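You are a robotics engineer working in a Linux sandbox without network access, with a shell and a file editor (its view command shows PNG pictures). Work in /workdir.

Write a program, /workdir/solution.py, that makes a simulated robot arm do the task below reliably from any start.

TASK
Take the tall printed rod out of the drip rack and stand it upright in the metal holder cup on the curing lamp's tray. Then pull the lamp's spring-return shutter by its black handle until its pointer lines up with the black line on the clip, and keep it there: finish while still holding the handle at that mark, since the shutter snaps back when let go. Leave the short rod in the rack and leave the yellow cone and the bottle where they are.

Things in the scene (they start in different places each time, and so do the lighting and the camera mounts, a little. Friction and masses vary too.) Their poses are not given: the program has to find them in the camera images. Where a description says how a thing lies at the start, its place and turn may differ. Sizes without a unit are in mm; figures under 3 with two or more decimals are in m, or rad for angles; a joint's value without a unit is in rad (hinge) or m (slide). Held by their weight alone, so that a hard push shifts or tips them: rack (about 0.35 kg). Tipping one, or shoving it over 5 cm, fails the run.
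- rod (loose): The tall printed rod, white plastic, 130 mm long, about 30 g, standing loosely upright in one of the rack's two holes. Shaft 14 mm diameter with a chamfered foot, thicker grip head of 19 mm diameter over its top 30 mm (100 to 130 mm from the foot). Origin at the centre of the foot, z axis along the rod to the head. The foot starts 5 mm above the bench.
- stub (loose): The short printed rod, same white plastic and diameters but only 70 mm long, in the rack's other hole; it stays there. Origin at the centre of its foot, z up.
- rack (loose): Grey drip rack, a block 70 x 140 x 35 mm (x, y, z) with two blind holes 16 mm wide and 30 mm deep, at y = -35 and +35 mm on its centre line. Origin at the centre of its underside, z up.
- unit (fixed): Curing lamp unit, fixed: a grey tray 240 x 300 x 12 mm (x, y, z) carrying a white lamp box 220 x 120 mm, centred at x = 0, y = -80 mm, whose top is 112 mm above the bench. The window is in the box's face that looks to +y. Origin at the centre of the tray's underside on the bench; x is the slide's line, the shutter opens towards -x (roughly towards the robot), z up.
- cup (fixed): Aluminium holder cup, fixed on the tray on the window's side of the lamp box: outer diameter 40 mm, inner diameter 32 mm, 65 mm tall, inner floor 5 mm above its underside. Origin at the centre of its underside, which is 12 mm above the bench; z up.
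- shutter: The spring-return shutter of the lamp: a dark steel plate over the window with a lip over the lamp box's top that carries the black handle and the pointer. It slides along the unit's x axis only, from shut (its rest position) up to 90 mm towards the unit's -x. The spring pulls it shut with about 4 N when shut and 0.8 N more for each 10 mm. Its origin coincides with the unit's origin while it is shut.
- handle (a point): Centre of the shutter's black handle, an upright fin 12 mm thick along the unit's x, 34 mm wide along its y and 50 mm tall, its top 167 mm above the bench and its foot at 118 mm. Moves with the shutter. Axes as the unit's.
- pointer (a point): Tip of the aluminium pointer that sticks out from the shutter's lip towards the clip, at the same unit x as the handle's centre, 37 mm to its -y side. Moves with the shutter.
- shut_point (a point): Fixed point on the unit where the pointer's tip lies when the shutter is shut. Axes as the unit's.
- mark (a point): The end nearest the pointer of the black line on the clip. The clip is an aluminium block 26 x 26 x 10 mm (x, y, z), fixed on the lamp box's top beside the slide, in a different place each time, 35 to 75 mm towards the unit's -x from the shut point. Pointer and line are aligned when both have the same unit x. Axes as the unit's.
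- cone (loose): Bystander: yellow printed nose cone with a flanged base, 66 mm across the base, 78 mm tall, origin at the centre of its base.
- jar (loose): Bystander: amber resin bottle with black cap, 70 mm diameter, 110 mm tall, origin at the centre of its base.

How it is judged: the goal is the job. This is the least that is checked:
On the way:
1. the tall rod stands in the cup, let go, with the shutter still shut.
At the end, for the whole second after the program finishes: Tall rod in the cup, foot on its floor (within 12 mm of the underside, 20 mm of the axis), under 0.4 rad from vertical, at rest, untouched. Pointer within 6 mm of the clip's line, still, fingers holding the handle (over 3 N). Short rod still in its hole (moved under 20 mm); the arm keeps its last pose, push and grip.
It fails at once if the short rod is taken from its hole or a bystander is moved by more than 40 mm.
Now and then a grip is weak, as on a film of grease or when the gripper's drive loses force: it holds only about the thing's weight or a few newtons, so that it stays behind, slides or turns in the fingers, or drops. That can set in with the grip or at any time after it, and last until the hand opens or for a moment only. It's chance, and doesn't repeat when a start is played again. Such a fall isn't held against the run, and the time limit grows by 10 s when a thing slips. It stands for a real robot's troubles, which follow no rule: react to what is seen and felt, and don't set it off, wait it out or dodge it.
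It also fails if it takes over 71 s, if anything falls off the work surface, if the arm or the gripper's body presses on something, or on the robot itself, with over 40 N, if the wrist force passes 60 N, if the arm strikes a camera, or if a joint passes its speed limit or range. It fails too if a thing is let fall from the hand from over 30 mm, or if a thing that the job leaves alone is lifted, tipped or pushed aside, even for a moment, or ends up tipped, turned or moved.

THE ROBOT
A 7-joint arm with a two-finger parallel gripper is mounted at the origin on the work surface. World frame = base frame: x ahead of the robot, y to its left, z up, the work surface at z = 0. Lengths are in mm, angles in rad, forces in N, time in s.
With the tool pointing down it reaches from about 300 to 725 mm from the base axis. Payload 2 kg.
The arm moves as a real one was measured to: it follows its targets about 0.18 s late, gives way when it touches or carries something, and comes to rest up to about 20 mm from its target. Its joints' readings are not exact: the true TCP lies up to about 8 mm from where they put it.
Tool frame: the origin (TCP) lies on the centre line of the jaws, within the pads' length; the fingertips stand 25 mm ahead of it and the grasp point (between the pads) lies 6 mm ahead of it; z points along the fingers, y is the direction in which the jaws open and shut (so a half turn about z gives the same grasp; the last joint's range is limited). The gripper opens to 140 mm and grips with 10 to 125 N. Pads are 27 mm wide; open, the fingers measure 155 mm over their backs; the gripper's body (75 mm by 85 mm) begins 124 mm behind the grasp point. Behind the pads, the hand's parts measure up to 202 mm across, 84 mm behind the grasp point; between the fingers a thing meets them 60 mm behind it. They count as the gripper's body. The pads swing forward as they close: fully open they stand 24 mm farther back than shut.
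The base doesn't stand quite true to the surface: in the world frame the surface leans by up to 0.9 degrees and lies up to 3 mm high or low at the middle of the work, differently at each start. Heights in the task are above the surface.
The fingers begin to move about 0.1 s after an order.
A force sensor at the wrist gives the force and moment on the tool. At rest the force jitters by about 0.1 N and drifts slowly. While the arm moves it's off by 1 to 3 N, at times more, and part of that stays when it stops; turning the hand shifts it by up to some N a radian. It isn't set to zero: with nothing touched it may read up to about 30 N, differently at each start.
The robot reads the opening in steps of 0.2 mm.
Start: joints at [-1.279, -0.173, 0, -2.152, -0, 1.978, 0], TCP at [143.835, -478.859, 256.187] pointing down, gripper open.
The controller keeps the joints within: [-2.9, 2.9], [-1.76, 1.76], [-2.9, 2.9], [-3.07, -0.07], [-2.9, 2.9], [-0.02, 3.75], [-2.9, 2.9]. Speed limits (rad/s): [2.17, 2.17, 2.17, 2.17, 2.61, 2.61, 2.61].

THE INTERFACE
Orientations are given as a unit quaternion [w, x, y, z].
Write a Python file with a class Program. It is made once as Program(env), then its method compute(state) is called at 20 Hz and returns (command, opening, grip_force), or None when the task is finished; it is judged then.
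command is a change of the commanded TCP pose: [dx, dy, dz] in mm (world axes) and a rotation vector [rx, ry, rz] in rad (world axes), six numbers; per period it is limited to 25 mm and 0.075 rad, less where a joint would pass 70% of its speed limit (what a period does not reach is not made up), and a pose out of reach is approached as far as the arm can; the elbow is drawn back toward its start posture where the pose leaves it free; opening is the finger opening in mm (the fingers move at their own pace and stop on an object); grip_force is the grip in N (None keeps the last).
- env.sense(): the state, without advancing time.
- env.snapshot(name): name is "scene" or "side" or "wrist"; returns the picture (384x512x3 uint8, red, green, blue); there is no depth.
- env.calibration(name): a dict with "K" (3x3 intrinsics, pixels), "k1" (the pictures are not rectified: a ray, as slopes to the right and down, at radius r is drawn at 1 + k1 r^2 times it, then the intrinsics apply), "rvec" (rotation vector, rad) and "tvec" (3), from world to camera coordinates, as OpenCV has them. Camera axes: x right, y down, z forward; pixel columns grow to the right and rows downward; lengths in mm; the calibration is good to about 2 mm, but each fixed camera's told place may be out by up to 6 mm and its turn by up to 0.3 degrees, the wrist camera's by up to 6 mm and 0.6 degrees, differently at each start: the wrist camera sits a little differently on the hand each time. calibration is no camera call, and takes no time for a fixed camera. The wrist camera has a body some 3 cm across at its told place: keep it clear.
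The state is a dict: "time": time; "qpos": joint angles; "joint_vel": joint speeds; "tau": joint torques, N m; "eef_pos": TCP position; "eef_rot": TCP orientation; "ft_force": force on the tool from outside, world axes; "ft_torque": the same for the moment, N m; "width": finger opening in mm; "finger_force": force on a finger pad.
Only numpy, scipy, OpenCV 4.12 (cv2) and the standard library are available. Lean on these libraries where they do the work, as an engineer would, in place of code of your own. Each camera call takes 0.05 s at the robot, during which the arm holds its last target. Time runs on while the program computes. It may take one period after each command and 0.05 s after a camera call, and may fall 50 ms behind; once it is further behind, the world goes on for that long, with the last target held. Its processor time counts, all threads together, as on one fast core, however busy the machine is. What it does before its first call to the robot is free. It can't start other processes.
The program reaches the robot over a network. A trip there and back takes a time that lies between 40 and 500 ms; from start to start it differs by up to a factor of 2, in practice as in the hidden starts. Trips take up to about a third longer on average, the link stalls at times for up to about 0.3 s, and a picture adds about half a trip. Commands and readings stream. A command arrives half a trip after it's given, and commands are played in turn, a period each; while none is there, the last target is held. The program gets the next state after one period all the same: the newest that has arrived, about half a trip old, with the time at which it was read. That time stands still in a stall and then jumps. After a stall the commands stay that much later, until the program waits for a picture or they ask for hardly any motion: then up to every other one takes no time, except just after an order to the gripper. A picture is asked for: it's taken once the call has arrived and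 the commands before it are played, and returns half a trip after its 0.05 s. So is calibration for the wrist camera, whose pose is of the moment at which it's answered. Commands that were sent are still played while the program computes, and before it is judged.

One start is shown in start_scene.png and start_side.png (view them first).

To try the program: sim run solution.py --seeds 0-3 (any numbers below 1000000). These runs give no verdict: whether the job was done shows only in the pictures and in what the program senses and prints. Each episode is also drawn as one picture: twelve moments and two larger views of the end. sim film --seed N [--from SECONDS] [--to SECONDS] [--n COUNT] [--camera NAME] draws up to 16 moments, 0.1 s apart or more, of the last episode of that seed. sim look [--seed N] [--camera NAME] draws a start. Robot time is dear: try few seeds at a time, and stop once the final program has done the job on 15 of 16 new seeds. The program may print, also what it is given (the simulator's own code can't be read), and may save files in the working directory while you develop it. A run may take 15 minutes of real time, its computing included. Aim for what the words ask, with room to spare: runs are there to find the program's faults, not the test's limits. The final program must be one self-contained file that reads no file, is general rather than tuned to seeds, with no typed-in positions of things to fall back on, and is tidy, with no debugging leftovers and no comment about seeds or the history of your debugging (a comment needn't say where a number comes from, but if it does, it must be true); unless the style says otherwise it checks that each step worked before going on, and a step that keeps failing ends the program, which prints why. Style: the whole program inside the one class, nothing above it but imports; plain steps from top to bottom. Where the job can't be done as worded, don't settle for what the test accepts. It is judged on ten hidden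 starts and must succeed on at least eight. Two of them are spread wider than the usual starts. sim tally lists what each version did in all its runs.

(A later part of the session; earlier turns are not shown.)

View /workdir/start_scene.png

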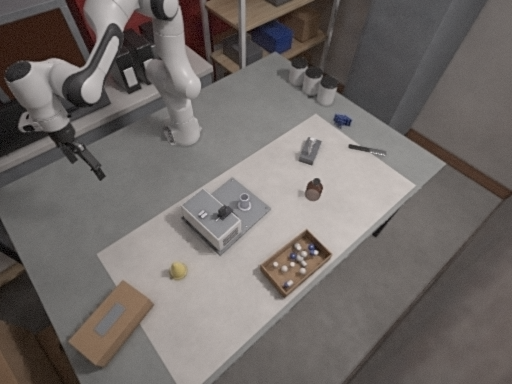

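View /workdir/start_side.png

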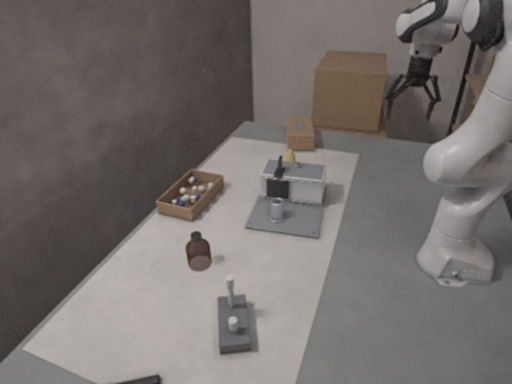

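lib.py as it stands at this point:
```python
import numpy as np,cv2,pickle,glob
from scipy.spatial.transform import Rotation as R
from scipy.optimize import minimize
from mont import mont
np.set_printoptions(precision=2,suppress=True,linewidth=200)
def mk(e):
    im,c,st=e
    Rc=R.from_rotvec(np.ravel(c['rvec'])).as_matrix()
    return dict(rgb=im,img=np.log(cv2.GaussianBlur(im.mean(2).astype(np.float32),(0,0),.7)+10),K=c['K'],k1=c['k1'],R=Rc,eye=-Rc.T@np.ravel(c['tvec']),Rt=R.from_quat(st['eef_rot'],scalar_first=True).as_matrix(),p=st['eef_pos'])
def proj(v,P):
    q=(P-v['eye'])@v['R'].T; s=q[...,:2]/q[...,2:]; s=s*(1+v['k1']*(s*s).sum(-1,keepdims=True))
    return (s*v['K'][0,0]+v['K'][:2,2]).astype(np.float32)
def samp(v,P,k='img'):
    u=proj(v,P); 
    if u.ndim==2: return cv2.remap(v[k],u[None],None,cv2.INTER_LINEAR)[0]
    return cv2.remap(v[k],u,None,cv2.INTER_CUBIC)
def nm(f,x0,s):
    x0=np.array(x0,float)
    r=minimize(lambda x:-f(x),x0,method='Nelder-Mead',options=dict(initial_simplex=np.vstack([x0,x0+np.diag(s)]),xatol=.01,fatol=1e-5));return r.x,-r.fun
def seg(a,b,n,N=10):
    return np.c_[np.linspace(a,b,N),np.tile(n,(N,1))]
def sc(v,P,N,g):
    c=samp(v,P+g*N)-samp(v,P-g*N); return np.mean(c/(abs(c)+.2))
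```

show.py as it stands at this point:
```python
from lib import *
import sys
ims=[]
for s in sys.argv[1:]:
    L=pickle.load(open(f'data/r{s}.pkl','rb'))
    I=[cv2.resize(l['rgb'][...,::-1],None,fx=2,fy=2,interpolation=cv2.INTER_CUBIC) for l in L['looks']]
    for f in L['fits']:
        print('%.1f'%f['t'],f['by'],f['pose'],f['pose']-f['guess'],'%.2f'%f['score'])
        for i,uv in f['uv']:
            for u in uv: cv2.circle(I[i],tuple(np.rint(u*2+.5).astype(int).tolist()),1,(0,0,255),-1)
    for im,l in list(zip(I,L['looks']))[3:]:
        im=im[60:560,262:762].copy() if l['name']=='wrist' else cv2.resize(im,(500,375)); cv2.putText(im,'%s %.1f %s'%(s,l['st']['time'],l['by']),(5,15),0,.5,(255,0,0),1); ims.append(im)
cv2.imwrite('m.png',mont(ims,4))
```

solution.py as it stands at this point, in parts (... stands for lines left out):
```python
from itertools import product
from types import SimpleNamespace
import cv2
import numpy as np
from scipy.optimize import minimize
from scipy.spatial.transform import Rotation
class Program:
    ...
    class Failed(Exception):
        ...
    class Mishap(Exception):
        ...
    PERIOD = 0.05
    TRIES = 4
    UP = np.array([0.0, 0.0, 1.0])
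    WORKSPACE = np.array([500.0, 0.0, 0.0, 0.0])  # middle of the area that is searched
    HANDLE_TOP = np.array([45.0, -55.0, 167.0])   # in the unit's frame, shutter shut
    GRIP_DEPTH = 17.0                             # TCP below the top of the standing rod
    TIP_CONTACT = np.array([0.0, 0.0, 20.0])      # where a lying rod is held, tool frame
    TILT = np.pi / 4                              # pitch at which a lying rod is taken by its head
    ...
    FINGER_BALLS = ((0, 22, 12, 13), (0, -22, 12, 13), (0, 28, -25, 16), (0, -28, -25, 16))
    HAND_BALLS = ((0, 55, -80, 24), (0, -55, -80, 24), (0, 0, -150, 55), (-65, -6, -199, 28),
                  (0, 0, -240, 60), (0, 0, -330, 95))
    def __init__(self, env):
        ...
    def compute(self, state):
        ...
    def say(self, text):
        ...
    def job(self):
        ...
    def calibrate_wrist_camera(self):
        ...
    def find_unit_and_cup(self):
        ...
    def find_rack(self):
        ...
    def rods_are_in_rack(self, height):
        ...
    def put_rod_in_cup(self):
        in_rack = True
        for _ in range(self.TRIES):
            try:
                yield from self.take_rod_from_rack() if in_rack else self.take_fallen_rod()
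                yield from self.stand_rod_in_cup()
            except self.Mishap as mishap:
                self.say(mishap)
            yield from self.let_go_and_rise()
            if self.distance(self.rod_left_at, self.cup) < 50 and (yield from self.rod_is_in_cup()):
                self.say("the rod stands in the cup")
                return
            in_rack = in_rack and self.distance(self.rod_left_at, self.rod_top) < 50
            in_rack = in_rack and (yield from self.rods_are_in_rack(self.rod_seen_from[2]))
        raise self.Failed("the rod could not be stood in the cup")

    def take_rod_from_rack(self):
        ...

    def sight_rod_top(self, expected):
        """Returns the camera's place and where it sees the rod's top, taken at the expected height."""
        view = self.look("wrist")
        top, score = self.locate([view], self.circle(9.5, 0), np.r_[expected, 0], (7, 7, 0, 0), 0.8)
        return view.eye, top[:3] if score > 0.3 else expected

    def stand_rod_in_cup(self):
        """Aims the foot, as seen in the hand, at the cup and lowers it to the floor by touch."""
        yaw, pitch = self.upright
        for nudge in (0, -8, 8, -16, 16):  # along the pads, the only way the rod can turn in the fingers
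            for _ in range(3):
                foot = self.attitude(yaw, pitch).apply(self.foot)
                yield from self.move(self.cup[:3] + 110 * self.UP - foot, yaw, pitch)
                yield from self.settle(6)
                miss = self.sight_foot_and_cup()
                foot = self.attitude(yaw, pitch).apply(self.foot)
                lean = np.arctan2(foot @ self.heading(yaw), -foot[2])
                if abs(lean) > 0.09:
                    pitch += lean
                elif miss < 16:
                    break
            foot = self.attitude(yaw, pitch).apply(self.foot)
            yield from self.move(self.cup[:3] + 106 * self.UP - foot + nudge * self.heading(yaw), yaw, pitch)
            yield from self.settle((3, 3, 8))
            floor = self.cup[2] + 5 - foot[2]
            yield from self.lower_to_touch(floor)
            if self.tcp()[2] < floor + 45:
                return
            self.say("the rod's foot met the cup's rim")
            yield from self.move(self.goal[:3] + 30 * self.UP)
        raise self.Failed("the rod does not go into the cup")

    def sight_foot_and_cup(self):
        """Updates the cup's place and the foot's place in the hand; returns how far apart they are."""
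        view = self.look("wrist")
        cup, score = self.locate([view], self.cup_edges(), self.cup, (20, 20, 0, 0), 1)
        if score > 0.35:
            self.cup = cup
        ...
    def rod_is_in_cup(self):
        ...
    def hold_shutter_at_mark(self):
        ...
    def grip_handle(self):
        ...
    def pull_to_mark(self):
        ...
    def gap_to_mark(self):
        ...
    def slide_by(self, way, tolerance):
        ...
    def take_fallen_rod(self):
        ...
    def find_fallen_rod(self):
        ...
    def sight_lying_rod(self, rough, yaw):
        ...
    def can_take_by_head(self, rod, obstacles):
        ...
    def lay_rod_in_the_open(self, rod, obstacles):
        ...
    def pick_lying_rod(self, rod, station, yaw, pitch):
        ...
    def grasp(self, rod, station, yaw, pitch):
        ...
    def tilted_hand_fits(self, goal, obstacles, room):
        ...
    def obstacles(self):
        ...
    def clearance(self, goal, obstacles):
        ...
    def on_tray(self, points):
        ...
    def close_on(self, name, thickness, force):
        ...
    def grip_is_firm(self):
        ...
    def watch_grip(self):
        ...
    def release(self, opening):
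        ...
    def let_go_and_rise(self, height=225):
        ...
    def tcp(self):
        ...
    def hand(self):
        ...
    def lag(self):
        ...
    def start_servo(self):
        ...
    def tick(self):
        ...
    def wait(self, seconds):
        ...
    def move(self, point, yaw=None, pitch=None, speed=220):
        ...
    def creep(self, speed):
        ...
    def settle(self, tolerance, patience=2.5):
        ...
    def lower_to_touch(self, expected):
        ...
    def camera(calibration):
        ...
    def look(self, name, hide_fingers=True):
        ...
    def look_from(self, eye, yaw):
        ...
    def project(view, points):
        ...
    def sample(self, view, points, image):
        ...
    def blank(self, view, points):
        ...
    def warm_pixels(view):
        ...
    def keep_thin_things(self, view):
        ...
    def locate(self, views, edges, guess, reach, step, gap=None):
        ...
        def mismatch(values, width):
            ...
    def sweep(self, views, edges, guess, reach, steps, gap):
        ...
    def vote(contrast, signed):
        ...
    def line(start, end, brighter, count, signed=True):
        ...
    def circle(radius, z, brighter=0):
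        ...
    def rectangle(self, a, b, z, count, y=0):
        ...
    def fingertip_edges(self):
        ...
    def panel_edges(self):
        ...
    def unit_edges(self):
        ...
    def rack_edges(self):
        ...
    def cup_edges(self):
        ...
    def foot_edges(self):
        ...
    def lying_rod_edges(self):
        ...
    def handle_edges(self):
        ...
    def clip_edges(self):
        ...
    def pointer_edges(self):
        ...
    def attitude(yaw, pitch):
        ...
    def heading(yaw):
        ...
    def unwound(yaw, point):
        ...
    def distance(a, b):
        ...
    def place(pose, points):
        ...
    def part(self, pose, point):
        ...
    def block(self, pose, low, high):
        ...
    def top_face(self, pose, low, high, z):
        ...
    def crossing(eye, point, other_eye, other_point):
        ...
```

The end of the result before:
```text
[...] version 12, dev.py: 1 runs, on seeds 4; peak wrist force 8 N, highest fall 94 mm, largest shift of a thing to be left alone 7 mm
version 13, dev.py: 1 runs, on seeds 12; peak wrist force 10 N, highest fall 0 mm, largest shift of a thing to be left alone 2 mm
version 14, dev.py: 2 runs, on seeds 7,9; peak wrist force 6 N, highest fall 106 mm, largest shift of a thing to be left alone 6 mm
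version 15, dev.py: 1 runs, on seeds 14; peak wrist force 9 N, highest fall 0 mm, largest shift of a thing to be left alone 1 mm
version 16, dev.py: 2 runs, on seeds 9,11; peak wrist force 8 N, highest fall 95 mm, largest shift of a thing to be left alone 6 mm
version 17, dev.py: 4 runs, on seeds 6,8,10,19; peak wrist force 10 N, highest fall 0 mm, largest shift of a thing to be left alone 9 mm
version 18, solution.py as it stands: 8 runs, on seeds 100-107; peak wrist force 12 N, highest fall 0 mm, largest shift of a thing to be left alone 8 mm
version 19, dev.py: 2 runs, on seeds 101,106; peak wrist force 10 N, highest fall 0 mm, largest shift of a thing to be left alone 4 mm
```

```bash
cd /workdir && cat > v1.py <<'E'
from lib import *
ims=[]
for s in '0old 1 2 3 6 8 10 12 12w 14w 16 19 101 106 4d 7d 9d 11d'.split():
    L=pickle.load(open(f'data/r{s}.pkl','rb'))
    if 'looks' not in L: continue
    print(s,[l.get('by') for l in L['looks']][3:])
    for l in L['looks']:
        if l.get('by') in('sight_foot_and_cup','stand_rod_in_cup'):
            im=cv2.resize(l['rgb'][...,::-1][70:230,190:320],None,fx=2.4,fy=2.4,interpolation=cv2.INTER_CUBIC); cv2.putText(im,s,(5,15),0,.5,(255,0,0),1); ims.append(im)
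cv2.imwrite('m.png',mont(ims,6))
E
python3 v1.py
```

View /workdir/m.png

```text
0old ['look_from', 'look_from', 'take_rod_from_rack', 'take_rod_from_rack', 'take_rod_from_rack', 'take_rod_from_rack', 'stand_rod_in_cup', 'stand_rod_in_cup', 'stand_rod_in_cup', 'stand_rod_in_cup', 'grip_handle', 'grip_handle', 'pull_to_mark', 'pull_to_mark', 'pull_to_mark']
1 ['look_from', 'look_from', 'sight_rod_top', 'sight_rod_top', 'stand_rod_in_cup', 'stand_rod_in_cup', 'stand_rod_in_cup', 'look_from', 'grip_handle', 'gap_to_mark', 'gap_to_mark']
2 ['look_from', 'look_from', 'sight_rod_top', 'sight_rod_top', 'stand_rod_in_cup', 'stand_rod_in_cup', 'stand_rod_in_cup', 'look_from', 'grip_handle', 'gap_to_mark', 'gap_to_mark']
3 ['look_from', 'look_from', 'sight_rod_top', 'sight_rod_top', 'stand_rod_in_cup', 'stand_rod_in_cup', 'stand_rod_in_cup', 'look_from', 'grip_handle', 'gap_to_mark', 'gap_to_mark', 'gap_to_mark', 'gap_to_mark']
6 ['look_from', 'look_from', 'sight_rod_top', 'sight_rod_top', 'sight_foot_and_cup', 'release', 'look_from', 'grip_handle', 'gap_to_mark', 'gap_to_mark']
8 ['look_from', 'look_from', 'sight_rod_top', 'sight_rod_top', 'sight_foot_and_cup', 'release', 'look_from', 'grip_handle', 'gap_to_mark', 'gap_to_mark']
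10 ['look_from', 'look_from', 'sight_rod_top', 'sight_rod_top', 'sight_foot_and_cup', 'release', 'look_from', 'grip_handle', 'gap_to_mark', 'gap_to_mark']
12 ['look_from', 'look_from', 'sight_rod_top', 'sight_rod_top', 'stand_rod_in_cup', 'stand_rod_in_cup', 'stand_rod_in_cup', 'look_from', 'grip_handle', 'grip_handle', 'grip_handle', 'grip_handle']
12w ['look_from', 'look_from', 'sight_rod_top', 'sight_rod_top', 'sight_foot_and_cup', 'sight_foot_and_cup', 'release', 'look_from', 'grip_handle', 'gap_to_mark', 'gap_to_mark']
14w ['look_from', 'look_from', 'sight_rod_top', 'sight_rod_top', 'release', 'sight_foot_and_cup', 'release', 'look_from', 'grip_handle', 'gap_to_mark', 'gap_to_mark', 'grip_handle', 'gap_to_mark', 'gap_to_mark']
16 ['look_from', 'look_from', 'sight_rod_top', 'sight_rod_top', 'sight_foot_and_cup', 'stand_rod_in_cup', 'look_from', 'grip_handle', 'gap_to_mark', 'gap_to_mark']
19 ['look_from', 'look_from', 'sight_rod_top', 'sight_rod_top', 'sight_foot_and_cup', 'release', 'look_from', 'grip_handle', 'gap_to_mark', 'gap_to_mark']
101 ['look_from', 'look_from', 'sight_rod_top', 'sight_rod_top', 'sight_foot_and_cup', 'sight_foot_and_cup', 'release', 'look_from', 'grip_handle', 'gap_to_mark', 'gap_to_mark']
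106 ['look_from', 'look_from', 'sight_rod_top', 'sight_rod_top', 'sight_foot_and_cup', 'sight_foot_and_cup', 'sight_foot_and_cup', 'release', 'look_from', 'grip_handle', 'gap_to_mark', 'gap_to_mark']
4d ['look_from', 'look_from', 'sight_rod_top', 'sight_rod_top', 'look_from', 'look_from', 'pick_lying_rod', 'release', 'look_from', 'pick_lying_rod', 'sight_foot_and_cup', 'sight_foot_and_cup', 'release', 'look_from', 'grip_handle', 'gap_to_mark', 'gap_to_mark']
7d ['look_from', 'look_from', 'sight_rod_top', 'sight_rod_top', 'look_from', 'look_from', 'pick_lying_rod', 'release', 'look_from', 'pick_lying_rod', 'sight_foot_and_cup', 'sight_foot_and_cup', 'release']
9d ['look_from', 'look_from', 'sight_rod_top', 'sight_rod_top', 'look_from', 'look_from', 'pick_lying_rod', 'release', 'look_from', 'pick_lying_rod', 'sight_foot_and_cup', 'sight_foot_and_cup', 'release', 'look_from', 'grip_handle', 'gap_to_mark', 'gap_to_mark']
11d ['look_from', 'look_from', 'sight_rod_top', 'sight_rod_top', 'look_from', 'look_from', 'look_from', 'pick_lying_rod', 'release', 'look_from', 'pick_lying_rod', 'sight_foot_and_cup', 'sight_foot_and_cup', 'release', 'look_from']
```

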